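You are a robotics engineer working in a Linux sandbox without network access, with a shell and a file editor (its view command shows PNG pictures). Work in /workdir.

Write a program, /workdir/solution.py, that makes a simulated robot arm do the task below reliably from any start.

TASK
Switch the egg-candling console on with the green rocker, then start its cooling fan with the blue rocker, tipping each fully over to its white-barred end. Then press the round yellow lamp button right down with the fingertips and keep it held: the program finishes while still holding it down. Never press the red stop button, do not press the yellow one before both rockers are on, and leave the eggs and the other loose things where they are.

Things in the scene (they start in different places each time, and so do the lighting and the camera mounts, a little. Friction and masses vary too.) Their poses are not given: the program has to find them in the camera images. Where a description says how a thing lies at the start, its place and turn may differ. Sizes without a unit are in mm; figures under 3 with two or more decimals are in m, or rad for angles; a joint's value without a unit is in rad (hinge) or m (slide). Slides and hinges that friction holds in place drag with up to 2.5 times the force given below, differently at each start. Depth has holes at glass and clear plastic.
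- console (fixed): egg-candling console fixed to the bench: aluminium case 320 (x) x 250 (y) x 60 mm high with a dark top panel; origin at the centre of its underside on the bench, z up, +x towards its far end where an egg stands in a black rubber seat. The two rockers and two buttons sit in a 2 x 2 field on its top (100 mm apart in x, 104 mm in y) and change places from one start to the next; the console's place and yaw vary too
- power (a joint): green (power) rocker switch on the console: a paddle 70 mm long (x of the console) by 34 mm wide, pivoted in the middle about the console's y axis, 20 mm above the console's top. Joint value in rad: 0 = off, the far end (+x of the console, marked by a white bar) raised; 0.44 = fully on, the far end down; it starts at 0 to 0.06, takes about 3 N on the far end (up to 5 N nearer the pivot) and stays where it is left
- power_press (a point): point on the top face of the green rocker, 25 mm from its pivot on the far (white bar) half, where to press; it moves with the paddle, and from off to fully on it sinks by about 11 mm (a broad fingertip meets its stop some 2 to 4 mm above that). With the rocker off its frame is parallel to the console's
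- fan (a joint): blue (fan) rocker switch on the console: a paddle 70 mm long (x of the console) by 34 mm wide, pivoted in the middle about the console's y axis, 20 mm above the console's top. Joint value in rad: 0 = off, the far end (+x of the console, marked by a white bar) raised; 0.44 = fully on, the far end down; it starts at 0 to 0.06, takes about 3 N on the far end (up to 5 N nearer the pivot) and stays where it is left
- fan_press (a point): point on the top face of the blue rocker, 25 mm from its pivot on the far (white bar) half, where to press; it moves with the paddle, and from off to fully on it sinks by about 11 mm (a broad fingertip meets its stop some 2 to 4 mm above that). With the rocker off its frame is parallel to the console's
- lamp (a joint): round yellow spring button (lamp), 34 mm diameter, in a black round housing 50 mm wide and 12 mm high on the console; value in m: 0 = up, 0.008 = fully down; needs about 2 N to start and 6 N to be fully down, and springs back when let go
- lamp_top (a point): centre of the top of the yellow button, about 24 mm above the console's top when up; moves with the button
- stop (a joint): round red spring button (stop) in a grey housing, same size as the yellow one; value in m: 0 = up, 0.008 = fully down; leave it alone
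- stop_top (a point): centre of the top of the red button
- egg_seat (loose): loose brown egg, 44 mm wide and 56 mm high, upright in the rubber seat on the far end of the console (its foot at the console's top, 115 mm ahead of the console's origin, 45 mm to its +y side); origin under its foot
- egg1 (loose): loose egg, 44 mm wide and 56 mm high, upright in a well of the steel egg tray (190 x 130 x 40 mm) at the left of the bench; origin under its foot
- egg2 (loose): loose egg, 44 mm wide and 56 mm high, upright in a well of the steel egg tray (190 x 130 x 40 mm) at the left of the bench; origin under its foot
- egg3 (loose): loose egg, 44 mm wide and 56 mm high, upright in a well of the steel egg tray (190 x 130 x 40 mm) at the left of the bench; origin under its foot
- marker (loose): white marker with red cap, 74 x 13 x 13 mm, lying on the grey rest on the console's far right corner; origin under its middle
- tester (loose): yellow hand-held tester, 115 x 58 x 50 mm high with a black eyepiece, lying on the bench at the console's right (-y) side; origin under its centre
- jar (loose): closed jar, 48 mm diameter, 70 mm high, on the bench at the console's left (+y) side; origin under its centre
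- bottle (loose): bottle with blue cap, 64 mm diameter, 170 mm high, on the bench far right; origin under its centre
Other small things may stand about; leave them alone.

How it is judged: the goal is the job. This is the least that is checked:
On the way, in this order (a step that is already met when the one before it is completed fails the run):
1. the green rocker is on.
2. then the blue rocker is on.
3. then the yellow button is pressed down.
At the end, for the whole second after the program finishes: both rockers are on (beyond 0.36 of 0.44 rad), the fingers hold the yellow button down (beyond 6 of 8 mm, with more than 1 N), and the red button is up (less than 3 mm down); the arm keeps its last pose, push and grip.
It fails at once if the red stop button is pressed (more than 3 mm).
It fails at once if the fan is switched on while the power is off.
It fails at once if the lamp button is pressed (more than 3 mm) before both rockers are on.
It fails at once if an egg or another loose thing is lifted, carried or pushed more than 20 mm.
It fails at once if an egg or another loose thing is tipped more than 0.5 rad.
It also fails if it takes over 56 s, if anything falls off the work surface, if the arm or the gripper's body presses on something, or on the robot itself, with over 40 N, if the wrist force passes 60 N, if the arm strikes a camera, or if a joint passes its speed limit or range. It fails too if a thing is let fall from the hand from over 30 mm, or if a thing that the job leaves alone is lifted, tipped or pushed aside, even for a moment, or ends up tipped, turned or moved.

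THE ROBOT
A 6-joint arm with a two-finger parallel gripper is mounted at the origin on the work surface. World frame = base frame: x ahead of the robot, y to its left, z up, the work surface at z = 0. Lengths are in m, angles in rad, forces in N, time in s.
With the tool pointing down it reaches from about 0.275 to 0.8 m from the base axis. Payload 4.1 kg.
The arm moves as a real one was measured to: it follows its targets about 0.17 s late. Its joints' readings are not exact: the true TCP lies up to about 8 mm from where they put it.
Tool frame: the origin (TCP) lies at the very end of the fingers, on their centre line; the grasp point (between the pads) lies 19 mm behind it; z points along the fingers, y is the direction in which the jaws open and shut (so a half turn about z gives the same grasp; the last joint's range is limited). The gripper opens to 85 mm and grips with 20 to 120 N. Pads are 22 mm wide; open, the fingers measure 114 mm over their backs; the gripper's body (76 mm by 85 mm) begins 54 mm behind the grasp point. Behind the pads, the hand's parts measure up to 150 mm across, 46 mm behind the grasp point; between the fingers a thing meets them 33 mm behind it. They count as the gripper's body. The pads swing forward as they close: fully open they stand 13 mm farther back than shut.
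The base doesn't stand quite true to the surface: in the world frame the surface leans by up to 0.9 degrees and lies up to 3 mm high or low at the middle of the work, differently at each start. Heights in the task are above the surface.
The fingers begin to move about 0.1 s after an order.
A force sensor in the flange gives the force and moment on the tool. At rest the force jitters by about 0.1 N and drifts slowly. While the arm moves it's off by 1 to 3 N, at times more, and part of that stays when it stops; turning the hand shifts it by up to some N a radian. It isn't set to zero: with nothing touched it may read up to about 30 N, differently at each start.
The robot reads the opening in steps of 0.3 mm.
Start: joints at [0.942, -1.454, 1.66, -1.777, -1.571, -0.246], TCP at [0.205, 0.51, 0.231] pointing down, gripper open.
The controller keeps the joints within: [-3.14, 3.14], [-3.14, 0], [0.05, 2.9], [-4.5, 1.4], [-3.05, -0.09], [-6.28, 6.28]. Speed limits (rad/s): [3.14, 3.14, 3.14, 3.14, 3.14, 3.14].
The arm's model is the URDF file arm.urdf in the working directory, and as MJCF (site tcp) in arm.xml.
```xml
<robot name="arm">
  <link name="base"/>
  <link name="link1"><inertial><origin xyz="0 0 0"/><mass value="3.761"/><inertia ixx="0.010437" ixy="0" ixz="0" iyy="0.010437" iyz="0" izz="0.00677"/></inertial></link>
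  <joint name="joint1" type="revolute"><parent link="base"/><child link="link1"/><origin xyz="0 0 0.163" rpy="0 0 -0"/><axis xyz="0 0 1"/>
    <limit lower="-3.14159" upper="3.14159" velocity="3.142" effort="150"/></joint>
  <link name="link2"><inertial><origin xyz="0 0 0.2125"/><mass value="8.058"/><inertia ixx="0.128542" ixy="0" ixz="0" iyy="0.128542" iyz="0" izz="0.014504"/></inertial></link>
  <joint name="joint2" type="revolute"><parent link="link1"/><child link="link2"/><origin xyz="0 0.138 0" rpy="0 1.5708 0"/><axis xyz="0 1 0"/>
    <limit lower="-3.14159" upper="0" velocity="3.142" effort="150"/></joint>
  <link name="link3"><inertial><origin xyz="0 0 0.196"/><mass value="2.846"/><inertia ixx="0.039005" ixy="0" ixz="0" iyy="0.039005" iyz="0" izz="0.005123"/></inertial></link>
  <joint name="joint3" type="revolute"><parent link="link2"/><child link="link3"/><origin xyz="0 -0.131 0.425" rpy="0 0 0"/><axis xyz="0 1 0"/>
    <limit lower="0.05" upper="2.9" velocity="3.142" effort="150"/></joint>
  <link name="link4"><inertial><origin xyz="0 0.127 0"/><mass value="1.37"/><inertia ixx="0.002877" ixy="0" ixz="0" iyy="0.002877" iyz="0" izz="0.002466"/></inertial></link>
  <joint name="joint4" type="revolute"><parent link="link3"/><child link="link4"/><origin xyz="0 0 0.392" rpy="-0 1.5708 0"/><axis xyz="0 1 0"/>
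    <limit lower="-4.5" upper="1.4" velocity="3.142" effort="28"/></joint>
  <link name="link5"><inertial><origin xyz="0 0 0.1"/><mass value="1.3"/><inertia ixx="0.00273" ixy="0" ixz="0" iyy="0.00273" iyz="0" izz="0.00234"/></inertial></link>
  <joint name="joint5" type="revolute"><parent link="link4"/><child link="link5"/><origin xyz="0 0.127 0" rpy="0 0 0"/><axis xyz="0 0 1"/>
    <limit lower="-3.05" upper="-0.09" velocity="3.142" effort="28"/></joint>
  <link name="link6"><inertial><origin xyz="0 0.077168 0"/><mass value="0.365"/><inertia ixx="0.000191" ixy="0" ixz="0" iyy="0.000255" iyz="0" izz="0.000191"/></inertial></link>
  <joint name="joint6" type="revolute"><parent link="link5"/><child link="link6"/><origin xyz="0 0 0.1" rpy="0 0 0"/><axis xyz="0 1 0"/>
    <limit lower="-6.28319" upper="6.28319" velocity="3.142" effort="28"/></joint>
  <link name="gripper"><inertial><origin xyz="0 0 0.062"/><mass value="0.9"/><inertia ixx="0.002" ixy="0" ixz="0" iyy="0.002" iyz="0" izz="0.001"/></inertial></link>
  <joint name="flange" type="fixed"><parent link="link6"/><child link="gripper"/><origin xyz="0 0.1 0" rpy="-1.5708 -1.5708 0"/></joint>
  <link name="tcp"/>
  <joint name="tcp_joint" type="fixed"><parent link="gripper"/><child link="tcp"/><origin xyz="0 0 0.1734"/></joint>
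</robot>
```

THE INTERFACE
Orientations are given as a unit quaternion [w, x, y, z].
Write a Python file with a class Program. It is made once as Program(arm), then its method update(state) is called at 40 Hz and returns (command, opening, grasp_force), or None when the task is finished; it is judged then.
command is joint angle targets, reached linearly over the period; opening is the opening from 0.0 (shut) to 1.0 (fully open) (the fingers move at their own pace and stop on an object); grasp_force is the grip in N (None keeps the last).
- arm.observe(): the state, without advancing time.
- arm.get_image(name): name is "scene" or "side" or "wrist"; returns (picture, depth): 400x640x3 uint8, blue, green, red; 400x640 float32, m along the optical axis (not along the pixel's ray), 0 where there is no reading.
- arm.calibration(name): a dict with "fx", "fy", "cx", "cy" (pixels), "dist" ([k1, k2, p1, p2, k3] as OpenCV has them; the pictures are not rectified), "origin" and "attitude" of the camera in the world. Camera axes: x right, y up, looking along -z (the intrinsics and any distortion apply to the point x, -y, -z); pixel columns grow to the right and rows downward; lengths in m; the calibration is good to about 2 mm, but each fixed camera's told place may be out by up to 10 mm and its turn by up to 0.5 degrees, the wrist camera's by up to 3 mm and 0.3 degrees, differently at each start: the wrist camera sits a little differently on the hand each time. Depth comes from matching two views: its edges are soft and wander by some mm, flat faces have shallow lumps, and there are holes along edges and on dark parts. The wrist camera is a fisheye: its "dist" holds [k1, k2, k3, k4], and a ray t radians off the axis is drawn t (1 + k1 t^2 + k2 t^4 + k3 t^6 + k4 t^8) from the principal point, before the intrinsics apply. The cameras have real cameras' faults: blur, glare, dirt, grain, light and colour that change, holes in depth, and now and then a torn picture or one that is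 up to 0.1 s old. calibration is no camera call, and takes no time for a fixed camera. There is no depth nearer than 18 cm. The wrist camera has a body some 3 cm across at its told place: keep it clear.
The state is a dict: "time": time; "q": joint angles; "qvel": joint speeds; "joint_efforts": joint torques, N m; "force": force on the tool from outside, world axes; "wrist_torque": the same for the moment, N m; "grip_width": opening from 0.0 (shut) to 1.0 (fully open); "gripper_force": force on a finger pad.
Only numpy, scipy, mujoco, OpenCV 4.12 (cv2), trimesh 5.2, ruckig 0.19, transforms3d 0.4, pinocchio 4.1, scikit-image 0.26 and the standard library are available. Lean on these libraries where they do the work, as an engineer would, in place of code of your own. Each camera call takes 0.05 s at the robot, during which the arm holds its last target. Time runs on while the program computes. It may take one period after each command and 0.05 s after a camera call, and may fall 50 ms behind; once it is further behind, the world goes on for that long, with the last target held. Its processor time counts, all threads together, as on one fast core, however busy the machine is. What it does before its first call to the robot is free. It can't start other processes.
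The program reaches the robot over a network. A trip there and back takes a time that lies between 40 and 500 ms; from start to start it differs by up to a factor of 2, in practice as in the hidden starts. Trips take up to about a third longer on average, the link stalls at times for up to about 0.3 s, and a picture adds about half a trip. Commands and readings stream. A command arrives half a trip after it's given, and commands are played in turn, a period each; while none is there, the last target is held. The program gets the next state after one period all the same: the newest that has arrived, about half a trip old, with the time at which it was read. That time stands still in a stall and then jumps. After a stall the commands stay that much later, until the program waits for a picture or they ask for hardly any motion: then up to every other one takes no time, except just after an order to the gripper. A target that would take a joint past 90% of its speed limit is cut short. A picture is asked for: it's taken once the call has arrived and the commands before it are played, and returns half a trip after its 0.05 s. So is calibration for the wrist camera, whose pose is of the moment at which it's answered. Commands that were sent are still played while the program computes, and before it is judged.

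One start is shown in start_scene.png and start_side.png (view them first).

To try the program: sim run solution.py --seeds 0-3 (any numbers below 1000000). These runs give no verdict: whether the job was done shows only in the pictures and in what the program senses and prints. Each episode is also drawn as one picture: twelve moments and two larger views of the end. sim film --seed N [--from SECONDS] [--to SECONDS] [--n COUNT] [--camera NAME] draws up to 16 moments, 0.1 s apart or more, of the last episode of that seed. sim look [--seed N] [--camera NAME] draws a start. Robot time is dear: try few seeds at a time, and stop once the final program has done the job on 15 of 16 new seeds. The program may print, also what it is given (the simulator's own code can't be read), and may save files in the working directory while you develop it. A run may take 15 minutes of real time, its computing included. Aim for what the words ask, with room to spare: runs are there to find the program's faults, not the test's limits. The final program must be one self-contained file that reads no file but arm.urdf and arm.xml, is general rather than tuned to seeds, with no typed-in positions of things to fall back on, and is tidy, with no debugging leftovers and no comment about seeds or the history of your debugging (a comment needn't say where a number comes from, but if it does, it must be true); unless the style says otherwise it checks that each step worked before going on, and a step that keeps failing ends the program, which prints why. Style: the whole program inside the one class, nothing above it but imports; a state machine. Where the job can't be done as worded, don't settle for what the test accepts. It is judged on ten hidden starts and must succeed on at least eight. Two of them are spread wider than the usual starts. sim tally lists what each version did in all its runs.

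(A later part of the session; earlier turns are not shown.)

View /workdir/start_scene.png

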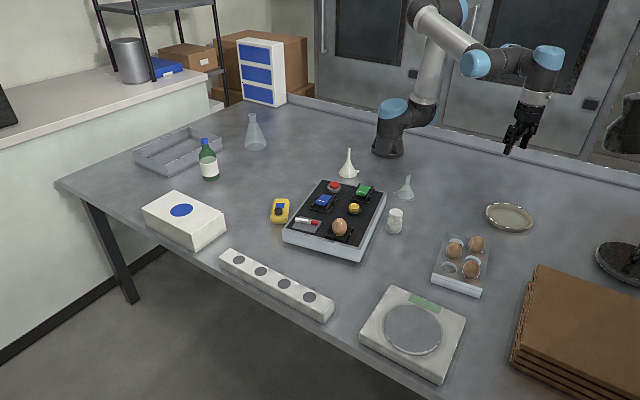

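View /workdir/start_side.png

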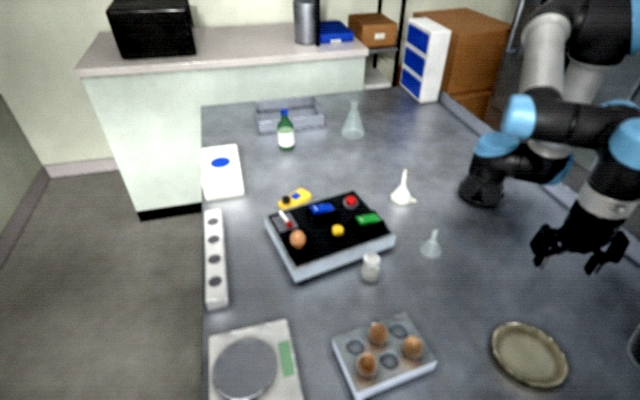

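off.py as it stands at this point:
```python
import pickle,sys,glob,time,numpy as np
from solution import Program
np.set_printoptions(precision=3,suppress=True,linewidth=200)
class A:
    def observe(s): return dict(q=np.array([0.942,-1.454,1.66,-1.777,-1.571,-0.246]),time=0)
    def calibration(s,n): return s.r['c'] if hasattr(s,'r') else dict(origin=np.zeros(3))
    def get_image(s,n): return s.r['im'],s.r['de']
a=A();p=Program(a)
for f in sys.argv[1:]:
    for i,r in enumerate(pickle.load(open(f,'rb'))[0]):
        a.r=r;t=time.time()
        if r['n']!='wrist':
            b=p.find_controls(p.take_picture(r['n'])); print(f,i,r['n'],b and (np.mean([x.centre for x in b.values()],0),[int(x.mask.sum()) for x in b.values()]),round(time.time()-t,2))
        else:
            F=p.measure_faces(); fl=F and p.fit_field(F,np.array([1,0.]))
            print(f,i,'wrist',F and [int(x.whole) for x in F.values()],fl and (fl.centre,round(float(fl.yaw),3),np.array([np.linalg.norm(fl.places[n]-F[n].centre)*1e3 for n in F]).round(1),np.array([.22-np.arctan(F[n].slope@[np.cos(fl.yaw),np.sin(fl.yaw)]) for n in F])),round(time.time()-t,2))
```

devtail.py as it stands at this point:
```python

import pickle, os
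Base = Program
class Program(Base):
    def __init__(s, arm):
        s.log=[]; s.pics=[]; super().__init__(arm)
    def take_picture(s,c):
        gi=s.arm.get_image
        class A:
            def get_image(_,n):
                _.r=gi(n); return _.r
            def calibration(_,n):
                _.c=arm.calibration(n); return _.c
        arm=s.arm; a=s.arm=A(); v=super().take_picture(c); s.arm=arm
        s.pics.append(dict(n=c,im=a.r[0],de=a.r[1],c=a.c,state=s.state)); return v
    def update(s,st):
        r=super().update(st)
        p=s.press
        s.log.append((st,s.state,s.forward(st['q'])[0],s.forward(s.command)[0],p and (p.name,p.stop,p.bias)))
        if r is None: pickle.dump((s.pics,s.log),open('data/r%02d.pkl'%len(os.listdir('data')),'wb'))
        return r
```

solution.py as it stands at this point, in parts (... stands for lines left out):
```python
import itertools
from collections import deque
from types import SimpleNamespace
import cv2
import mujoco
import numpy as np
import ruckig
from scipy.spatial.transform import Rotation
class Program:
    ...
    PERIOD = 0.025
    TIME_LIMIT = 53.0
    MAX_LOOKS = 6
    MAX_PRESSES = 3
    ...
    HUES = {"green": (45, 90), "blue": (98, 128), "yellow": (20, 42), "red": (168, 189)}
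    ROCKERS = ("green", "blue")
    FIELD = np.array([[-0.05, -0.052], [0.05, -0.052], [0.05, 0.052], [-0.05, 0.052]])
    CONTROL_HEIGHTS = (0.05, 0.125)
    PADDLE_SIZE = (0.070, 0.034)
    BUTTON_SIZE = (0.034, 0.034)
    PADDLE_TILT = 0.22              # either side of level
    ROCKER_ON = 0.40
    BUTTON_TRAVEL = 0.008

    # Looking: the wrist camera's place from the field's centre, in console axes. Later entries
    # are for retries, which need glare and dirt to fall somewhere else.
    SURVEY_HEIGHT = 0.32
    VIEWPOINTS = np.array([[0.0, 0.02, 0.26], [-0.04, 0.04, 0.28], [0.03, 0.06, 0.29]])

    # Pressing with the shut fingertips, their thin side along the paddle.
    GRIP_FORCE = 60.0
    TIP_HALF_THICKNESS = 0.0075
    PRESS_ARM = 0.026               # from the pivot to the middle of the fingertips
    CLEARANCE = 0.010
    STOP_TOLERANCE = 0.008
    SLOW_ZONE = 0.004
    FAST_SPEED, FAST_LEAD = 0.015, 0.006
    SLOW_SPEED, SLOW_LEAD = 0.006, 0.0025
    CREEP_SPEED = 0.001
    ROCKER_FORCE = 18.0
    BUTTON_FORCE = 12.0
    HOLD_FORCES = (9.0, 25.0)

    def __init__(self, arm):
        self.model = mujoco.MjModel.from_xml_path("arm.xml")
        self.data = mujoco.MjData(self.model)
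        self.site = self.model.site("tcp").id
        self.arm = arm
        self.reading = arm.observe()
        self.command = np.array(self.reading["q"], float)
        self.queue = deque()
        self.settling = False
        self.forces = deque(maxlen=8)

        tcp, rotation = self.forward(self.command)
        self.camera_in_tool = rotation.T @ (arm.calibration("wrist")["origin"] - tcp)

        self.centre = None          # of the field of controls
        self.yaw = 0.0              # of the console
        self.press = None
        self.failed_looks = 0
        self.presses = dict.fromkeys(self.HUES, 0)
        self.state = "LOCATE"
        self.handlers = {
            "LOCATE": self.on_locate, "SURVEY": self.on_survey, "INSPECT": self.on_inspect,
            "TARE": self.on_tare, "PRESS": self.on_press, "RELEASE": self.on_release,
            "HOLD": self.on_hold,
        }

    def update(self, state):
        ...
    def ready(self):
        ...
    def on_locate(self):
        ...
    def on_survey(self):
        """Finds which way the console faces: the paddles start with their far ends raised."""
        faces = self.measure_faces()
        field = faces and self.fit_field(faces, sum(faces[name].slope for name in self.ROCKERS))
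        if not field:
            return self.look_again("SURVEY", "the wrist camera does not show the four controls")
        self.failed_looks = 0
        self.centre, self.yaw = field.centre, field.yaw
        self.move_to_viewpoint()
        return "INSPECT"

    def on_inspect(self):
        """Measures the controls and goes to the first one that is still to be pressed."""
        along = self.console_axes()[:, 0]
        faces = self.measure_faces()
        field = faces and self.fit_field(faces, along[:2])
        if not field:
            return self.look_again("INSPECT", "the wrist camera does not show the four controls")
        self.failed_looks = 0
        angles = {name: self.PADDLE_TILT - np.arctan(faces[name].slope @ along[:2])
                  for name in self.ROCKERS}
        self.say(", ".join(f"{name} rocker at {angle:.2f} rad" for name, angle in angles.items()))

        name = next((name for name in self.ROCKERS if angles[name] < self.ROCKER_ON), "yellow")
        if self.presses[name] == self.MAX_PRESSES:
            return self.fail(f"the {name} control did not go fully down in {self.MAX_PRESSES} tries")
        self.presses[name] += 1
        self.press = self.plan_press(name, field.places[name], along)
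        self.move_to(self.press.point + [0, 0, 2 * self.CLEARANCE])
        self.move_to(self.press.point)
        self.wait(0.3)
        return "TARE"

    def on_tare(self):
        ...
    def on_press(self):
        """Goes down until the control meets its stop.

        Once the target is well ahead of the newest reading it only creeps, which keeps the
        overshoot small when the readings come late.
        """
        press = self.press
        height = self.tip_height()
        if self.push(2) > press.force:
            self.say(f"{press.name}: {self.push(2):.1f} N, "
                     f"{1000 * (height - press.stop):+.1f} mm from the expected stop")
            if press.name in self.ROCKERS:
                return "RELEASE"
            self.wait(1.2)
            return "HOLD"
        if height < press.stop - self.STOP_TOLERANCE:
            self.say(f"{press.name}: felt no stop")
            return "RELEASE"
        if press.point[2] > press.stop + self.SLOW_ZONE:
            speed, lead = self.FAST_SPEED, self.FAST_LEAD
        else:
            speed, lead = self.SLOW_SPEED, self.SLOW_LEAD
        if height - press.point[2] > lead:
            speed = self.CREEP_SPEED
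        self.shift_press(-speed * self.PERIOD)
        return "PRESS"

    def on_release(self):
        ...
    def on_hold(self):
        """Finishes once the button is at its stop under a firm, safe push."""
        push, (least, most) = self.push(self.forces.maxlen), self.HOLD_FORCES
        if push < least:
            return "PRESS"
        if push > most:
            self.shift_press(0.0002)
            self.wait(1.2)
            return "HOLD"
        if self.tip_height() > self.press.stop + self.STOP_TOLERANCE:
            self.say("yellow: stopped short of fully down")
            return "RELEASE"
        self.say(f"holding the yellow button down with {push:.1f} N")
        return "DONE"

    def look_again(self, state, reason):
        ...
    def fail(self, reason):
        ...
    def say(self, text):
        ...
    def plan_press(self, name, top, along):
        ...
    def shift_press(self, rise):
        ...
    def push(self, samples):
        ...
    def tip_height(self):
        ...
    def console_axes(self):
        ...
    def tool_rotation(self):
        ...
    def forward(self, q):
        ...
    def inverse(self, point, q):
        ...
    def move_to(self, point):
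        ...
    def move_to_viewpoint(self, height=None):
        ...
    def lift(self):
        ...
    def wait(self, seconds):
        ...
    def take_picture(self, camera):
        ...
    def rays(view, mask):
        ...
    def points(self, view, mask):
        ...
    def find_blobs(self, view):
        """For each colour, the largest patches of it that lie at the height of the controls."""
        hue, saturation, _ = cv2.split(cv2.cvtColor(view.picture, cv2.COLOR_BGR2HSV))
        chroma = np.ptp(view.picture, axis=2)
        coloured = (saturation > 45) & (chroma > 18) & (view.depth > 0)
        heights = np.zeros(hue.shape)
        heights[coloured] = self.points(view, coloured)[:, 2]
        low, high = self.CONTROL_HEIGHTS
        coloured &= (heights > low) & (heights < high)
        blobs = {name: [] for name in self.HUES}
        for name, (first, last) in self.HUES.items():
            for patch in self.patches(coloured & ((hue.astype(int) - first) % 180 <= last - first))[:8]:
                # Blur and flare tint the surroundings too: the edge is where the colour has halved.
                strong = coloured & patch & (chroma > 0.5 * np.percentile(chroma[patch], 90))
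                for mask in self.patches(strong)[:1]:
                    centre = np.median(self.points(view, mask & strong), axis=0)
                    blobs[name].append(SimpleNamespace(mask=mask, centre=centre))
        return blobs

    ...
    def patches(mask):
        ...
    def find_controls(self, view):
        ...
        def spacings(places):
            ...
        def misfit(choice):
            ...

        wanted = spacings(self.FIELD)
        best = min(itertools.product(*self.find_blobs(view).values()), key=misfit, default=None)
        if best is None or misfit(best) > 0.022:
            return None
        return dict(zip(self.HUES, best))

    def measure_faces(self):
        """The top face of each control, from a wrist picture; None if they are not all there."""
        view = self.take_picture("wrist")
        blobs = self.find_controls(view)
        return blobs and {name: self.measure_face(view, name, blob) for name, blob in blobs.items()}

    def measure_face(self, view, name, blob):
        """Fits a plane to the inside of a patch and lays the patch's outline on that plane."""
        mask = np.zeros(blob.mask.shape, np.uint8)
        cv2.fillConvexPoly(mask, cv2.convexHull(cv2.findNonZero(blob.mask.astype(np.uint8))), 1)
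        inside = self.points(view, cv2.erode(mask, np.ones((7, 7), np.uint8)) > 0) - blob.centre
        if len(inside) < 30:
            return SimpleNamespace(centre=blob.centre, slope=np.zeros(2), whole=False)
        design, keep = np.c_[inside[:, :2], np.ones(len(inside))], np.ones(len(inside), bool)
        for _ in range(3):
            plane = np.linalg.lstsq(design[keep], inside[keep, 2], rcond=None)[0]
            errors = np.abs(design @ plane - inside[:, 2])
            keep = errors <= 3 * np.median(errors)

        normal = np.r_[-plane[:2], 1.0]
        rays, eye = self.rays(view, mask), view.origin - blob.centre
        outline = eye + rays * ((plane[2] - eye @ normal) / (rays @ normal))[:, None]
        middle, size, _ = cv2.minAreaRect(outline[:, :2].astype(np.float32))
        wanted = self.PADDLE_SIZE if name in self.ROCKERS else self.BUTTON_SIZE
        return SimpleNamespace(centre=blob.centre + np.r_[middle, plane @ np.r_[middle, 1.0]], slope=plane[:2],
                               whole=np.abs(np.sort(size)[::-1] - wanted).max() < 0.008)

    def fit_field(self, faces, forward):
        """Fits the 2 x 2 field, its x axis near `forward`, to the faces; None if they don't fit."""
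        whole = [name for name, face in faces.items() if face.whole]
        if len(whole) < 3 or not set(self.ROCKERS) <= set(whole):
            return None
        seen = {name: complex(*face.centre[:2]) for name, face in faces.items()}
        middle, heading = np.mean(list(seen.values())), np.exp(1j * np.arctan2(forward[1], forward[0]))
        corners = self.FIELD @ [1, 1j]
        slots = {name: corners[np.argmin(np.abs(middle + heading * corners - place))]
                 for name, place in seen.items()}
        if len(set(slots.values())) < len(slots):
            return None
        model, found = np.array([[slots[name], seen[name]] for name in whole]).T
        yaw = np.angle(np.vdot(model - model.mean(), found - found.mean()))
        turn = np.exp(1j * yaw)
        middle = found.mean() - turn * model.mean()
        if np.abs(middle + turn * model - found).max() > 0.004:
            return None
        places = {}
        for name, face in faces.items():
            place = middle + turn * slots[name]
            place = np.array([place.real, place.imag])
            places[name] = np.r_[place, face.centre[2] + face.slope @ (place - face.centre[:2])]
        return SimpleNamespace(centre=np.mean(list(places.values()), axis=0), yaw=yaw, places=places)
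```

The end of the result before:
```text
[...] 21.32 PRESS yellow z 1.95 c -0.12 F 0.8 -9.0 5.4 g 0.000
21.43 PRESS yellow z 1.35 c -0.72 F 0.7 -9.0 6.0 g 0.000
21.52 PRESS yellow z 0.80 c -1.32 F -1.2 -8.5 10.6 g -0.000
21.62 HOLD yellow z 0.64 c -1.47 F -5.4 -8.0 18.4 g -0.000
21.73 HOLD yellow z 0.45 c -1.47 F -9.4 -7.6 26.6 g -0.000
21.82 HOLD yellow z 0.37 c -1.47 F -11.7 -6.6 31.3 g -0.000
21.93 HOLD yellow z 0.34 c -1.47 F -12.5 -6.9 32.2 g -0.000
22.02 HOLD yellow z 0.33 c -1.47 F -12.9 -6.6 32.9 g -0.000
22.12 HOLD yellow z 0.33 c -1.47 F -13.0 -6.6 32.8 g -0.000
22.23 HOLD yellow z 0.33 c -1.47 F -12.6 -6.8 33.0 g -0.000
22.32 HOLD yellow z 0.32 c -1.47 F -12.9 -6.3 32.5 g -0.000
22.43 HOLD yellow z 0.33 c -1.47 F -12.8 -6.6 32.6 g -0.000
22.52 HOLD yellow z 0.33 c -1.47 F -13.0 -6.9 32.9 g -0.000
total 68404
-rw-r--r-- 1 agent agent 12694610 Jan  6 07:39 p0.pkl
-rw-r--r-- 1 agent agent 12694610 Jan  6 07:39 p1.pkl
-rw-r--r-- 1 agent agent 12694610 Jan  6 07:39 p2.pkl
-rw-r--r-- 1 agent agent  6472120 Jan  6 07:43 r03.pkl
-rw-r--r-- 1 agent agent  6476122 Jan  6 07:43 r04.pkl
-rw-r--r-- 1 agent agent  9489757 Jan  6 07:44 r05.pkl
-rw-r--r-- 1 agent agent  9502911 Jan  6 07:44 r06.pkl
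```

```bash
cd /workdir; python - <<'E'
s=open('solution.py').read()
def rep(a,b):
    global s
    assert s.count(a)==1,a
    s=s.replace(a,b)
rep("SLOW_SPEED, SLOW_LEAD = 0.006, 0.0025","SLOW_SPEED, SLOW_LEAD = 0.0025, 0.002")
rep("SLOW_ZONE = 0.004","SLOW_ZONE = 0.0035              # above the expected stop")
rep("    STOP_TOLERANCE = 0.008\n","    OVERTRAVEL = 0.008              # below the expected stop, where a press is given up\n    STOP_TOLERANCE = 0.003\n")
rep("press.stop - self.STOP_TOLERANCE","press.stop - self.OVERTRAVEL")
rep("self.press.stop + self.STOP_TOLERANCE","self.press.stop + self.height_error + self.STOP_TOLERANCE")
rep("    HOLD_FORCES = (9.0, 25.0)\n","    HOLD_FORCES = (11.0, 25.0)\n    STIFFNESS = 18000.0             # N/m, of the arm pushing on a stop\n")
rep("self.shift_press(0.0002)","self.shift_press((push - (least + most) / 2) / self.STIFFNESS)")
rep("        self.press = None\n","        self.press = None\n        self.height_error = 0.0     # felt less seen height of the last rocker's stop\n")
rep("""            if press.name in self.ROCKERS:
                return "RELEASE\"""","""            if press.name in self.ROCKERS:
                self.height_error = height - press.stop
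                return "RELEASE\"""")
rep("[[0.0, 0.02, 0.26], [-0.04, 0.04, 0.28], [0.03, 0.06, 0.29]]","[[0.0, 0.03, 0.26], [-0.05, 0.04, 0.28], [0.04, 0.07, 0.29]]")
rep("ROCKER_ON = 0.40","ROCKER_ON = 0.39")
rep("    BUTTON_TRAVEL = 0.008\n","    BUTTON_TRAVEL = 0.008\n    PANEL_DROP = 0.019              # whatever lies this far below the controls' tops is panel\n")
rep("np.arctan(faces[name].slope @ along[:2])","np.arctan(faces[name].tilt @ along[:2])")
rep("sum(faces[name].slope for","sum(faces[name].tilt for")
a=s.index('    def measure_faces'); b=s.index('    def fit_field')
s=s[:a]+'''    def measure_faces(self):
        """The top face of each control, from a wrist picture; None if they are not all there."""
        view = self.take_picture("wrist")
        blobs = self.find_controls(view)
        if blobs is None:
            return None
        between = self.hull(np.any([blob.mask for blob in blobs.values()], axis=0))
        points = self.points(view, between) - np.mean([blob.centre for blob in blobs.values()], axis=0)
        panel = self.fit_plane(points[points[:, 2] < -self.PANEL_DROP])
        if panel is None:
            return None
        return {name: self.measure_face(view, name, blob, panel[:2]) for name, blob in blobs.items()}

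    def measure_face(self, view, name, blob, panel_slope):
        """Fits a plane to the inside of a patch and lays the patch's outline on that plane.

        Gives the face's centre, its slope against the panel, and whether it has its full size.
        """
        mask = self.hull(blob.mask)
        inside = cv2.erode(mask.astype(np.uint8), np.ones((7, 7), np.uint8)) > 0
        plane = self.fit_plane(self.points(view, inside) - blob.centre)
        if plane is None:
            return SimpleNamespace(centre=blob.centre, tilt=np.zeros(2), whole=False)
        normal = np.r_[-plane[:2], 1.0]
        rays, eye = self.rays(view, mask), view.origin - blob.centre
        outline = eye + rays * ((plane[2] - eye @ normal) / (rays @ normal))[:, None]
        middle, size, _ = cv2.minAreaRect(outline[:, :2].astype(np.float32))
        wanted = self.PADDLE_SIZE if name in self.ROCKERS else self.BUTTON_SIZE
        return SimpleNamespace(centre=blob.centre + np.r_[middle, plane @ np.r_[middle, 1.0]],
                               tilt=plane[:2] - panel_slope,
                               whole=np.abs(np.sort(size)[::-1] - wanted).max() < 0.008)

    @staticmethod
    def hull(mask):
        corners = cv2.convexHull(cv2.findNonZero(mask.astype(np.uint8)))
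        return cv2.fillConvexPoly(np.zeros(mask.shape, np.uint8), corners, 1) > 0

    @staticmethod
    def fit_plane(points):
        """(a, b, c) of z = a x + b y + c, outliers left out; None if the points are too few."""
        if len(points) < 30:
            return None
        design, keep = np.c_[points[:, :2], np.ones(len(points))], np.ones(len(points), bool)
        for _ in range(3):
            plane = np.linalg.lstsq(design[keep], points[keep, 2], rcond=None)[0]
            errors = np.abs(design @ plane - points[:, 2])
            keep = errors <= 3 * np.median(errors)
        return plane

'''+s[b:]
a=s.index('        places = {}\n')
s=s[:a]+'''        fitted = {name: middle + turn * slot for name, slot in slots.items()}
        places = {name: np.array([place.real, place.imag, faces[name].centre[2]])
                  for name, place in fitted.items()}
        return SimpleNamespace(centre=np.mean(list(places.values()), axis=0), yaw=yaw, places=places)
'''
open('solution.py','w').write(s)
E
sed -i 's/\.slope@/.tilt@/' off.py; python off.py data/p*.pkl data/r05.pkl data/r06.pkl | grep wrist
sed -i "s/'data\/r%02d.pkl'%len(os.listdir('data'))/'data\/s%d.pkl'%int(1e4*abs(s.log[0][0]['force'][2]))/" devtail.py
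cat solution.py devtail.py > dev.py; sim run dev.py --seeds 3-8
```

```text
data/p0.pkl 2 wrist None None 0.04
data/p0.pkl 3 wrist [1, 1, 1, 1] (array([ 0.511, -0.035,  0.089]), -0.147, array([0.9, 1.1, 1. , 1. ]), array([0.021, 0.004, 0.208, 0.187])) 0.05
data/p0.pkl 4 wrist [1, 1, 1, 1] (array([ 0.511, -0.035,  0.089]), -0.149, array([1. , 1.1, 0.4, 0.7]), array([0.02 , 0.012, 0.217, 0.205])) 0.06
data/p0.pkl 5 wrist [1, 1, 1, 1] (array([ 0.513, -0.036,  0.088]), -0.149, array([1.1, 1.5, 1.1, 1.1]), array([0.02 , 0.01 , 0.246, 0.213])) 0.05
data/p1.pkl 2 wrist None None 0.03
data/p1.pkl 3 wrist [1, 1, 1, 1] (array([0.623, 0.044, 0.089]), -0.043, array([0.6, 0.8, 0.5, 0.2]), array([0.049, 0.024, 0.215, 0.279])) 0.05
data/p1.pkl 4 wrist [1, 1, 1, 1] (array([0.623, 0.044, 0.089]), -0.041, array([0.2, 0.5, 0.7, 0.4]), array([0.049, 0.025, 0.219, 0.229])) 0.05
data/p1.pkl 5 wrist [1, 1, 1, 1] (array([0.621, 0.041, 0.089]), -0.04, array([0.2, 0.6, 0.7, 0.1]), array([0.054, 0.03 , 0.239, 0.254])) 0.05
data/p2.pkl 2 wrist None None 0.03
data/p2.pkl 3 wrist [1, 1, 1, 1] (array([0.507, 0.02 , 0.094]), -0.455, array([0.7, 0.9, 0.9, 0.7]), array([0.014, 0.007, 0.18 , 0.209])) 0.05
data/p2.pkl 4 wrist [1, 1, 1, 1] (array([0.507, 0.019, 0.094]), -0.455, array([1. , 1. , 1.3, 0.8]), array([0.016, 0.001, 0.209, 0.228])) 0.05
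data/p2.pkl 5 wrist [1, 1, 1, 1] (array([0.507, 0.019, 0.093]), -0.458, array([0.9, 1. , 1.4, 1.5]), array([0.012, 0.002, 0.229, 0.191])) 0.05
data/r05.pkl 1 wrist [1, 1, 1, 1] (array([ 0.513, -0.036,  0.089]), -0.151, array([0.7, 1.6, 0.6, 0.8]), array([0.025, 0.006, 0.178, 0.212])) 0.06
data/r05.pkl 2 wrist [1, 1, 1, 1] (array([ 0.512, -0.037,  0.088]), -0.151, array([0.6, 1.5, 1. , 0.8]), array([0.02 , 0.007, 0.242, 0.221])) 0.05
data/r05.pkl 3 wrist [1, 1, 1, 1] (array([ 0.512, -0.037,  0.088]), -0.149, array([1. , 1.4, 0.8, 0.8]), array([0.443, 0.007, 0.239, 0.206])) 0.05
data/r05.pkl 4 wrist [1, 1, 1, 1] (array([ 0.513, -0.037,  0.088]), -0.151, array([0.7, 0.7, 1. , 0.5]), array([0.44 , 0.437, 0.259, 0.224])) 0.06
data/r06.pkl 1 wrist [1, 1, 1, 1] (array([0.623, 0.041, 0.089]), -0.04, array([0.3, 1.2, 1. , 0.5]), array([0.051, 0.026, 0.237, 0.232])) 0.05
data/r06.pkl 2 wrist [1, 1, 1, 1] (array([0.622, 0.041, 0.089]), -0.039, array([0.3, 1.2, 1.1, 0.2]), array([0.052, 0.024, 0.198, 0.224])) 0.06
data/r06.pkl 3 wrist [1, 1, 1, 1] (array([0.622, 0.041, 0.089]), -0.038, array([0.9, 1.6, 1.4, 0.3]), array([0.443, 0.023, 0.214, 0.213])) 0.06
data/r06.pkl 4 wrist [1, 1, 1, 1] (array([0.623, 0.041, 0.089]), -0.042, array([0.7, 0.8, 1. , 0.6]), array([0.441, 0.434, 0.204, 0.216])) 0.05
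seed 3: ran (29.71 s, 0.05 s of it while the program computed)
  peaks (forces smoothed over 0.04 s; joint_speed as a share of its limit): {'wrist_N': 26.66, 'joint_speed': 0.38}
  printed:
      4.6 s  green rocker at 0.03 rad, blue rocker at 0.01 rad
     10.9 s  green: 18.0 N, -1.6 mm from the expected stop
     12.8 s  green rocker at 0.44 rad, blue rocker at 0.01 rad
     19.2 s  blue: 18.3 N, -1.9 mm from the expected stop
     21.2 s  green rocker at 0.44 rad, blue rocker at 0.44 rad
     27.1 s  yellow: 12.4 N, -1.8 mm from the expected stop
     28.3 s  holding the yellow button down with 19.6 N
seed 4: ran (26.42 s)
  peaks (forces smoothed over 0.04 s; joint_speed as a share of its limit): {'wrist_N': 28.54, 'joint_speed': 0.38}
  printed:
      5.0 s  green rocker at 0.06 rad, blue rocker at 0.02 rad
     10.1 s  green: 18.4 N, +1.8 mm from the expected stop
     12.1 s  green rocker at 0.44 rad, blue rocker at 0.02 rad
     17.4 s  blue: 18.1 N, +1.5 mm from the expected stop
     19.3 s  green rocker at 0.44 rad, blue rocker at 0.44 rad
     23.7 s  yellow: 12.4 N, +2.7 mm from the expected stop
     24.9 s  holding the yellow button down with 21.2 N
seed 5: ran (25.77 s, 0.22 s of it while the program computed)
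  peaks (forces smoothed over 0.04 s; joint_speed as a share of its limit): {'wrist_N': 20.88, 'joint_speed': 0.38}
  printed:
      4.1 s  green rocker at 0.04 rad, blue rocker at 0.03 rad
      9.6 s  green: 18.0 N, +0.5 mm from the expected stop
     11.5 s  green rocker at 0.44 rad, blue rocker at 0.03 rad
     17.0 s  blue: 18.2 N, +0.4 mm from the expected stop
     18.9 s  green rocker at 0.44 rad, blue rocker at 0.44 rad
     23.2 s  yellow: 12.3 N, +1.9 mm from the expected stop
     24.4 s  holding the yellow button down with 19.2 N
seed 6: ran (30.93 s, 0.06 s of it while the program computed)
  peaks (forces smoothed over 0.04 s; joint_speed as a share of its limit): {'wrist_N': 23.39, 'joint_speed': 0.38}
  printed:
      4.4 s  green rocker at 0.01 rad, blue rocker at 0.03 rad
     11.4 s  green: 18.3 N, -3.6 mm from the expected stop
     13.3 s  green rocker at 0.44 rad, blue rocker at 0.03 rad
     20.5 s  blue: 18.1 N, -3.7 mm from the expected stop
     22.4 s  green rocker at 0.43 rad, blue rocker at 0.44 rad
     28.3 s  yellow: 12.1 N, -2.2 mm from the expected stop
     29.5 s  holding the yellow button down with 18.2 N
seed 7: ran (28.94 s)
  peaks (forces smoothed over 0.04 s; joint_speed as a share of its limit): {'wrist_N': 21.89, 'joint_speed': 0.38}
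  printed:
      4.2 s  green rocker at 0.05 rad, blue rocker at 0.03 rad
     10.2 s  green: 18.1 N, -1.0 mm from the expected stop
     12.3 s  green rocker at 0.44 rad, blue rocker at 0.03 rad
     18.9 s  blue: 18.1 N, -1.4 mm from the expected stop
     20.9 s  green rocker at 0.44 rad, blue rocker at 0.44 rad
     26.3 s  yellow: 12.2 N, -1.1 mm from the expected stop
     27.5 s  holding the yellow button down with 19.3 N
seed 8: ran (29.75 s)
  peaks (forces smoothed over 0.04 s; joint_speed as a share of its limit): {'wrist_N': 26.21, 'joint_speed': 0.38}
  printed:
      4.4 s  green rocker at 0.02 rad, blue rocker at 0.00 rad
     11.0 s  green: 18.5 N, -2.0 mm from the expected stop
     12.9 s  green rocker at 0.44 rad, blue rocker at 0.00 rad
     19.3 s  blue: 18.0 N, -1.8 mm from the expected stop
     21.3 s  green rocker at 0.44 rad, blue rocker at 0.44 rad
     27.1 s  yellow: 12.0 N, -1.5 mm from the expected stop
     28.3 s  holding the yellow button down with 20.2 N
seed 3 drawn, picture: /workdir/pics/film_13_3.png
seed 4 drawn, picture: /workdir/pics/film_13_4.png
seed 5 drawn, picture: /workdir/pics/film_13_5.png
seed 6 drawn, picture: /workdir/pics/film_13_6.png
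seed 7 drawn, picture: /workdir/pics/film_13_7.png
seed 8 drawn, picture: /workdir/pics/film_13_8.png
6 run
```

```bash
cd /workdir; sim film --seed 6 --from 9 --to 21 --n 6 --camera wrist; cat > stress.py <<'E'
import pickle,glob,numpy as np,cv2,sys
sys.argv=sys.argv[:1]
from off import a,p
rng=np.random.default_rng(0);res={};th=[]
def glare(im):
    y,x=np.mgrid[:400,:640];c=rng.uniform([240,60],[420,220]);g=np.exp(-((x-c[0])**2+(y-c[1])**2)/2/50**2)[...,None]*.55
    return im*(1-g)+255*g
M=dict(none=lambda i:i,dark=lambda i:i*.5,bright=lambda i:i*1.5,warm=lambda i:i*[.75,1,1.2],cold=lambda i:i*[1.25,1,.8],noise=lambda i:i+rng.normal(0,14,i.shape),blur=lambda i:cv2.GaussianBlur(i,(0,0),1.8),pale=lambda i:.6*i+.4*i.mean(2,keepdims=True),glare=glare)
for f in glob.glob('data/s*.pkl')+['data/r05.pkl','data/r06.pkl']:
    P=pickle.load(open(f,'rb'))[0]; th.append(np.hstack([P[0]['im'][100:300,200:480],P[1]['im'][20:220,200:480],P[-1]['im'][20:220,200:480]]))
    for r in P:
        for k,m in M.items():
            a.r=dict(r,im=np.clip(m(r['im'].astype('f4')),0,255).astype('u1'))
            if r['n']!='wrist':
                b=p.find_controls(p.take_picture(r['n'])); c=b and np.mean([x.centre for x in b.values()],0)
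            else:
                F=p.measure_faces(); fl=F and p.fit_field(F,np.array([1,0.])); c=fl and fl.centre
            if k=='none': c0=c
            res.setdefault((r['n'],k),[]).append(np.nan if c is None else np.linalg.norm(c-c0)*1e3)
for k,v in res.items(): print(k,len(v),'miss',np.isnan(v).sum(),'max shift',np.nanmax(v).round(1))
cv2.imwrite('pics/th.png',np.hstack([np.vstack(th[:4]),np.vstack(th[4:8])]))
E
python stress.py
```

```text
picture: /workdir/pics/part_0_6.png
('scene', 'none') 8 miss 0 max shift 0.0
('scene', 'dark') 8 miss 0 max shift 0.9
('scene', 'bright') 8 miss 0 max shift 1.2
('scene', 'warm') 8 miss 0 max shift 0.6
('scene', 'cold') 8 miss 0 max shift 0.5
('scene', 'noise') 8 miss 2 max shift 0.7
('scene', 'blur') 8 miss 0 max shift 1.5
('scene', 'pale') 8 miss 0 max shift 1.2
('scene', 'glare') 8 miss 3 max shift 2.7
('wrist', 'none') 32 miss 0 max shift 0.0
('wrist', 'dark') 32 miss 0 max shift 0.5
('wrist', 'bright') 32 miss 0 max shift 0.6
('wrist', 'warm') 32 miss 0 max shift 0.2
('wrist', 'cold') 32 miss 0 max shift 0.2
('wrist', 'noise') 32 miss 1 max shift 0.6
('wrist', 'blur') 32 miss 0 max shift 0.5
('wrist', 'pale') 32 miss 2 max shift 0.5
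('wrist', 'glare') 32 miss 10 max shift 0.6
```

View /workdir/pics/part_0_6.png

View /workdir/pics/th.png

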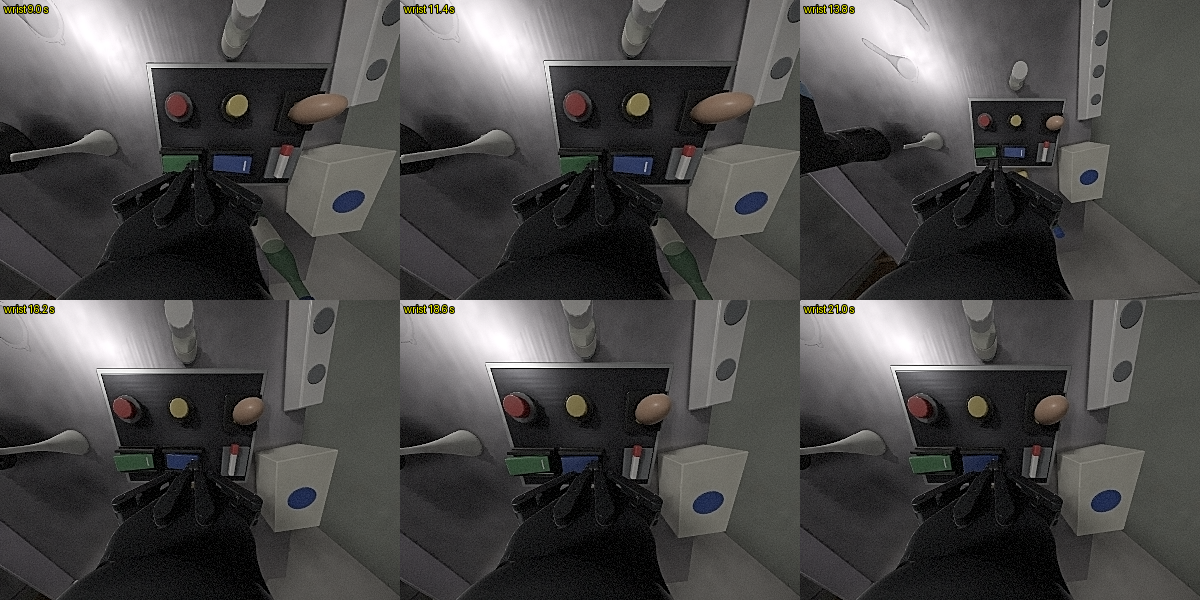

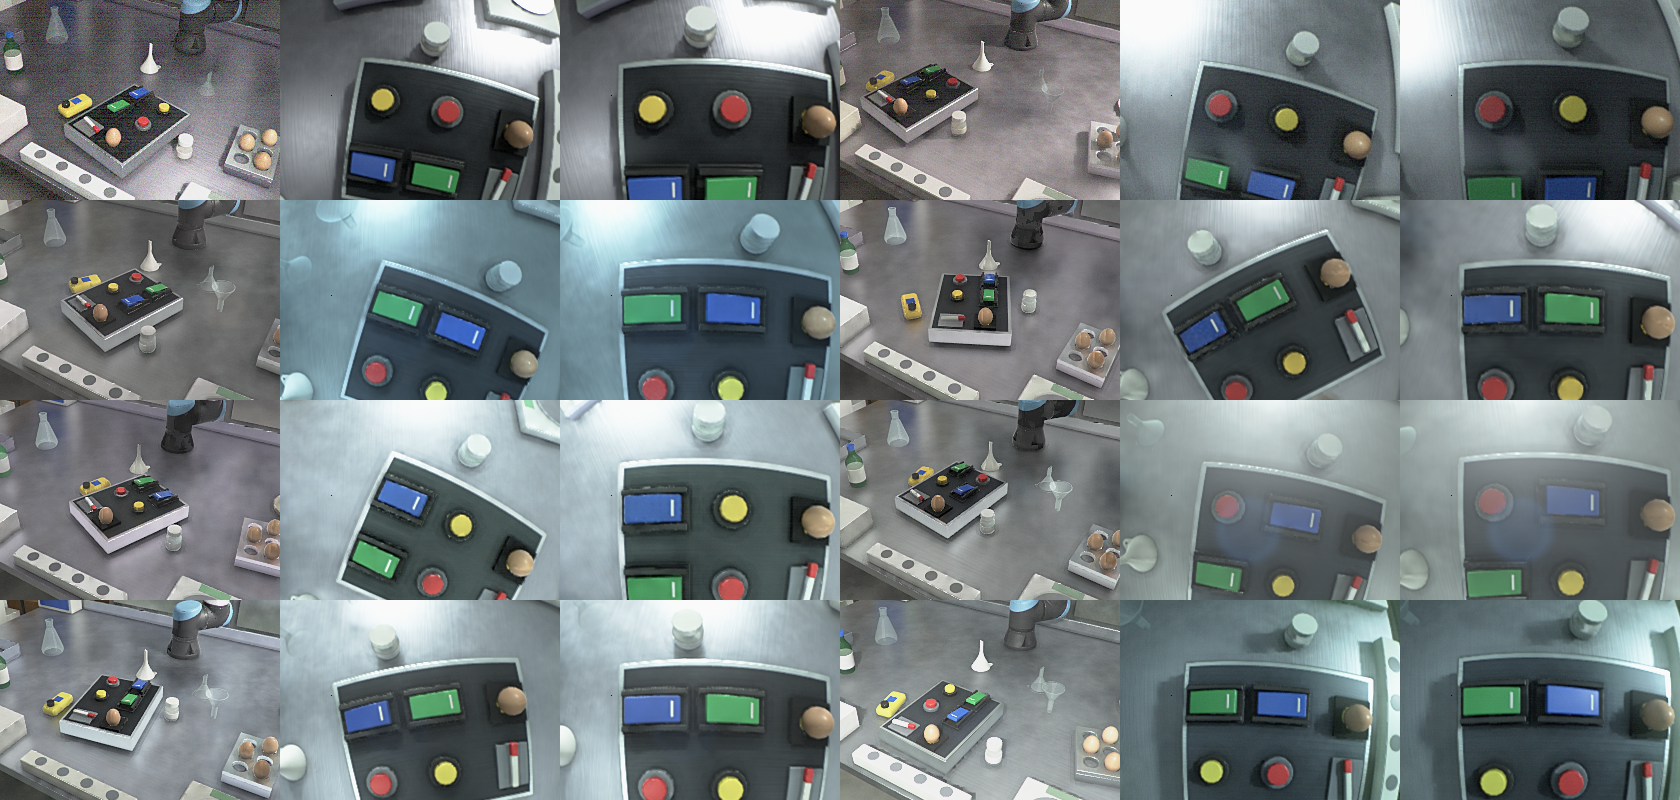

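```bash
cd /workdir; sed -i 's/(saturation > 45) & (chroma > 18)/(saturation > 25) \& (chroma > 16)/; s/np.percentile(chroma\[patch\], 90)/np.percentile(chroma[patch], 95)/' solution.py; python stress.py; python off.py data/p*.pkl data/s*.pkl | cut -c1-170
```

```text
('scene', 'none') 8 miss 0 max shift 0.0
('scene', 'dark') 8 miss 0 max shift 0.4
('scene', 'bright') 8 miss 0 max shift 1.4
('scene', 'warm') 8 miss 0 max shift 0.9
('scene', 'cold') 8 miss 0 max shift 0.8
('scene', 'noise') 8 miss 2 max shift 1.0
('scene', 'blur') 8 miss 0 max shift 1.0
('scene', 'pale') 8 miss 0 max shift 0.2
('scene', 'glare') 8 miss 0 max shift 0.8
('wrist', 'none') 32 miss 0 max shift 0.0
('wrist', 'dark') 32 miss 0 max shift 0.5
('wrist', 'bright') 32 miss 0 max shift 0.5
('wrist', 'warm') 32 miss 0 max shift 0.3
('wrist', 'cold') 32 miss 0 max shift 0.2
('wrist', 'noise') 32 miss 1 max shift 0.6
('wrist', 'blur') 32 miss 0 max shift 0.6
('wrist', 'pale') 32 miss 0 max shift 0.3
('wrist', 'glare') 32 miss 3 max shift 0.6
data/p0.pkl 0 scene (array([ 0.508, -0.026,  0.073]), [70, 93, 47, 49]) 0.05
data/p0.pkl 1 side (array([ 0.519, -0.026,  0.074]), [138, 176, 109, 78]) 0.04
data/p0.pkl 2 wrist None None 0.03
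data/p0.pkl 3 wrist [1, 1, 1, 1] (array([ 0.512, -0.035,  0.089]), -0.149, array([0.8, 1.3, 1.1, 1.5]), array([0.021, 0.004, 0.208, 0.187])) 0.05
data/p0.pkl 4 wrist [1, 1, 1, 1] (array([ 0.511, -0.035,  0.089]), -0.149, array([1. , 1.1, 0.4, 0.7]), array([0.02 , 0.012, 0.217, 0.205])) 0.05
data/p0.pkl 5 wrist [1, 1, 1, 1] (array([ 0.513, -0.036,  0.088]), -0.149, array([1. , 1.5, 1.1, 1.1]), array([0.021, 0.01 , 0.246, 0.214])) 0.05
data/p0.pkl 6 scene (array([ 0.512, -0.025,  0.074]), [71, 95, 48, 51]) 0.04
data/p1.pkl 0 scene (array([0.632, 0.038, 0.076]), [137, 156, 71, 73]) 0.04
data/p1.pkl 1 side (array([0.621, 0.038, 0.077]), [215, 219, 105, 85]) 0.05
data/p1.pkl 2 wrist None None 0.04
data/p1.pkl 3 wrist [1, 1, 1, 1] (array([0.623, 0.044, 0.089]), -0.043, array([0.6, 0.8, 0.5, 0.2]), array([0.048, 0.024, 0.215, 0.279])) 0.06
data/p1.pkl 4 wrist [1, 1, 1, 1] (array([0.623, 0.044, 0.089]), -0.041, array([0.2, 0.5, 0.7, 0.4]), array([0.049, 0.025, 0.219, 0.229])) 0.06
data/p1.pkl 5 wrist [1, 1, 1, 1] (array([0.621, 0.041, 0.089]), -0.04, array([0.2, 0.6, 0.7, 0.1]), array([0.054, 0.03 , 0.242, 0.254])) 0.06
data/p1.pkl 6 scene (array([0.631, 0.038, 0.075]), [133, 158, 69, 78]) 0.04
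data/p2.pkl 0 scene (array([0.496, 0.021, 0.09 ]), [126, 110, 49, 50]) 0.07
data/p2.pkl 1 side (array([0.503, 0.026, 0.079]), [201, 183, 144, 121]) 0.06
data/p2.pkl 2 wrist None None 0.03
data/p2.pkl 3 wrist [1, 1, 1, 1] (array([0.507, 0.02 , 0.094]), -0.456, array([0.5, 1. , 0.8, 0.6]), array([0.014, 0.007, 0.18 , 0.209])) 0.05
data/p2.pkl 4 wrist [1, 1, 1, 1] (array([0.507, 0.019, 0.094]), -0.455, array([0.9, 1. , 1.2, 0.8]), array([0.016, 0.001, 0.209, 0.231])) 0.05
data/p2.pkl 5 wrist [1, 1, 1, 1] (array([0.507, 0.019, 0.093]), -0.455, array([0.8, 1.2, 1.3, 1.4]), array([0.012, 0.002, 0.229, 0.192])) 0.05
data/p2.pkl 6 scene (array([0.498, 0.021, 0.09 ]), [129, 109, 52, 55]) 0.07
data/s10852.pkl 0 scene (array([0.532, 0.045, 0.087]), [109, 137, 58, 53]) 0.04
data/s10852.pkl 1 wrist [1, 1, 1, 1] (array([0.539, 0.036, 0.092]), -0.335, array([0.6, 1. , 0.9, 0.5]), array([0.05 , 0.031, 0.212, 0.238])) 0.05
data/s10852.pkl 2 wrist [1, 1, 1, 1] (array([0.539, 0.036, 0.092]), -0.337, array([0.4, 1.2, 1.1, 1.5]), array([0.054, 0.028, 0.219, 0.227])) 0.05
data/s10852.pkl 3 wrist [1, 1, 1, 1] (array([0.539, 0.036, 0.092]), -0.336, array([1.5, 1.7, 1.3, 1.6]), array([0.44 , 0.028, 0.222, 0.208])) 0.05
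data/s10852.pkl 4 wrist [1, 1, 1, 1] (array([0.54 , 0.036, 0.092]), -0.338, array([1.1, 0.8, 1.4, 1.3]), array([0.437, 0.44 , 0.229, 0.223])) 0.05
data/s19563.pkl 0 scene (array([ 0.578, -0.088,  0.085]), [80, 97, 65, 51]) 0.06
data/s19563.pkl 1 wrist [1, 1, 1, 1] (array([ 0.568, -0.088,  0.094]), -0.215, array([0.6, 0.7, 0.9, 1. ]), array([0.017, 0.028, 0.276, 0.231])) 0.05
data/s19563.pkl 2 wrist [1, 1, 1, 1] (array([ 0.568, -0.088,  0.094]), -0.215, array([0.3, 0.5, 0.6, 0.5]), array([0.013, 0.03 , 0.219, 0.217])) 0.05
data/s19563.pkl 3 wrist [1, 1, 1, 1] (array([ 0.568, -0.088,  0.094]), -0.211, array([1.1, 0.9, 0.8, 0.5]), array([0.438, 0.033, 0.221, 0.219])) 0.05
data/s19563.pkl 4 wrist [1, 1, 1, 1] (array([ 0.568, -0.088,  0.094]), -0.211, array([1.1, 0.5, 1. , 0.7]), array([0.435, 0.442, 0.202, 0.196])) 0.05
data/s27024.pkl 0 scene (array([0.61 , 0.098, 0.087]), [156, 122, 76, 88]) 0.06
data/s27024.pkl 1 wrist [1, 1, 1, 1] (array([0.606, 0.108, 0.089]), -0.181, array([0.7, 0.5, 0.7, 0.7]), array([0.048, 0.037, 0.217, 0.223])) 0.05
data/s27024.pkl 2 wrist [1, 1, 1, 1] (array([0.606, 0.108, 0.089]), -0.182, array([0.8, 0.6, 0.8, 0.7]), array([0.042, 0.034, 0.197, 0.209])) 0.05
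data/s27024.pkl 3 wrist [1, 1, 1, 1] (array([0.606, 0.108, 0.089]), -0.18, array([0.5, 0.6, 0.6, 0.8]), array([0.441, 0.033, 0.215, 0.221])) 0.05
data/s27024.pkl 4 wrist [1, 1, 1, 1] (array([0.607, 0.108, 0.089]), -0.177, array([0.4, 0.6, 0.4, 0.9]), array([0.437, 0.438, 0.202, 0.216])) 0.05
data/s41025.pkl 0 scene (array([0.516, 0.097, 0.096]), [96, 103, 59, 43]) 0.04
data/s41025.pkl 1 wrist [1, 1, 1, 1] (array([0.524, 0.102, 0.09 ]), -0.427, array([0.9, 0.7, 0.2, 0.3]), array([0.049, 0.026, 0.226, 0.22 ])) 0.05
data/s41025.pkl 2 wrist [1, 1, 1, 1] (array([0.525, 0.102, 0.09 ]), -0.426, array([0.1, 0.7, 0.5, 0.3]), array([0.059, 0.022, 0.24 , 0.216])) 0.05
data/s41025.pkl 3 wrist [1, 1, 1, 1] (array([0.525, 0.102, 0.09 ]), -0.425, array([0.9, 0.6, 0.8, 0.4]), array([0.436, 0.023, 0.215, 0.218])) 0.05
data/s41025.pkl 4 wrist [1, 1, 1, 1] (array([0.525, 0.102, 0.09 ]), -0.428, array([0.7, 0.8, 0.6, 0.6]), array([0.437, 0.44 , 0.233, 0.24 ])) 0.05
data/s6983.pkl 0 scene (array([0.539, 0.036, 0.077]), [113, 64, 60, 46]) 0.04
data/s6983.pkl 1 wrist [1, 1, 1, 1] (array([0.534, 0.035, 0.089]), 0.485, array([1.2, 1. , 0.9, 1. ]), array([0.029, 0.006, 0.234, 0.2  ])) 0.05
data/s6983.pkl 2 wrist [1, 1, 1, 1] (array([0.533, 0.035, 0.088]), 0.486, array([1.2, 1. , 0.7, 1. ]), array([0.034, 0.009, 0.238, 0.213])) 0.05
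data/s6983.pkl 3 wrist [1, 1, 1, 1] (array([0.533, 0.035, 0.088]), 0.482, array([0.8, 0.4, 1.1, 1. ]), array([0.437, 0.01 , 0.235, 0.209])) 0.05
data/s6983.pkl 4 wrist [1, 1, 1, 1] (array([0.534, 0.035, 0.088]), 0.484, array([0.8, 1.4, 1.4, 0.6]), array([0.44 , 0.44 , 0.226, 0.219])) 0.05
data/s96383.pkl 0 scene (array([ 0.534, -0.016,  0.078]), [110, 84, 64, 44]) 0.05
data/s96383.pkl 1 wrist [1, 1, 1, 1] (array([ 0.526, -0.014,  0.091]), 0.176, array([1.1, 0.9, 0.5, 1. ]), array([ 0.025, -0.001,  0.216,  0.22 ])) 0.06
data/s96383.pkl 2 wrist [1, 1, 1, 1] (array([ 0.526, -0.014,  0.091]), 0.175, array([1.2, 1. , 0.9, 1.5]), array([0.024, 0.004, 0.213, 0.215])) 0.05
data/s96383.pkl 3 wrist [1, 1, 1, 1] (array([ 0.526, -0.014,  0.091]), 0.173, array([0.6, 1.1, 1.1, 1.3]), array([0.438, 0.004, 0.196, 0.217])) 0.05
data/s96383.pkl 4 wrist [1, 1, 1, 1] (array([ 0.526, -0.014,  0.091]), 0.172, array([0.6, 1.5, 1.2, 1.3]), array([0.438, 0.438, 0.228, 0.225])) 0.05
```

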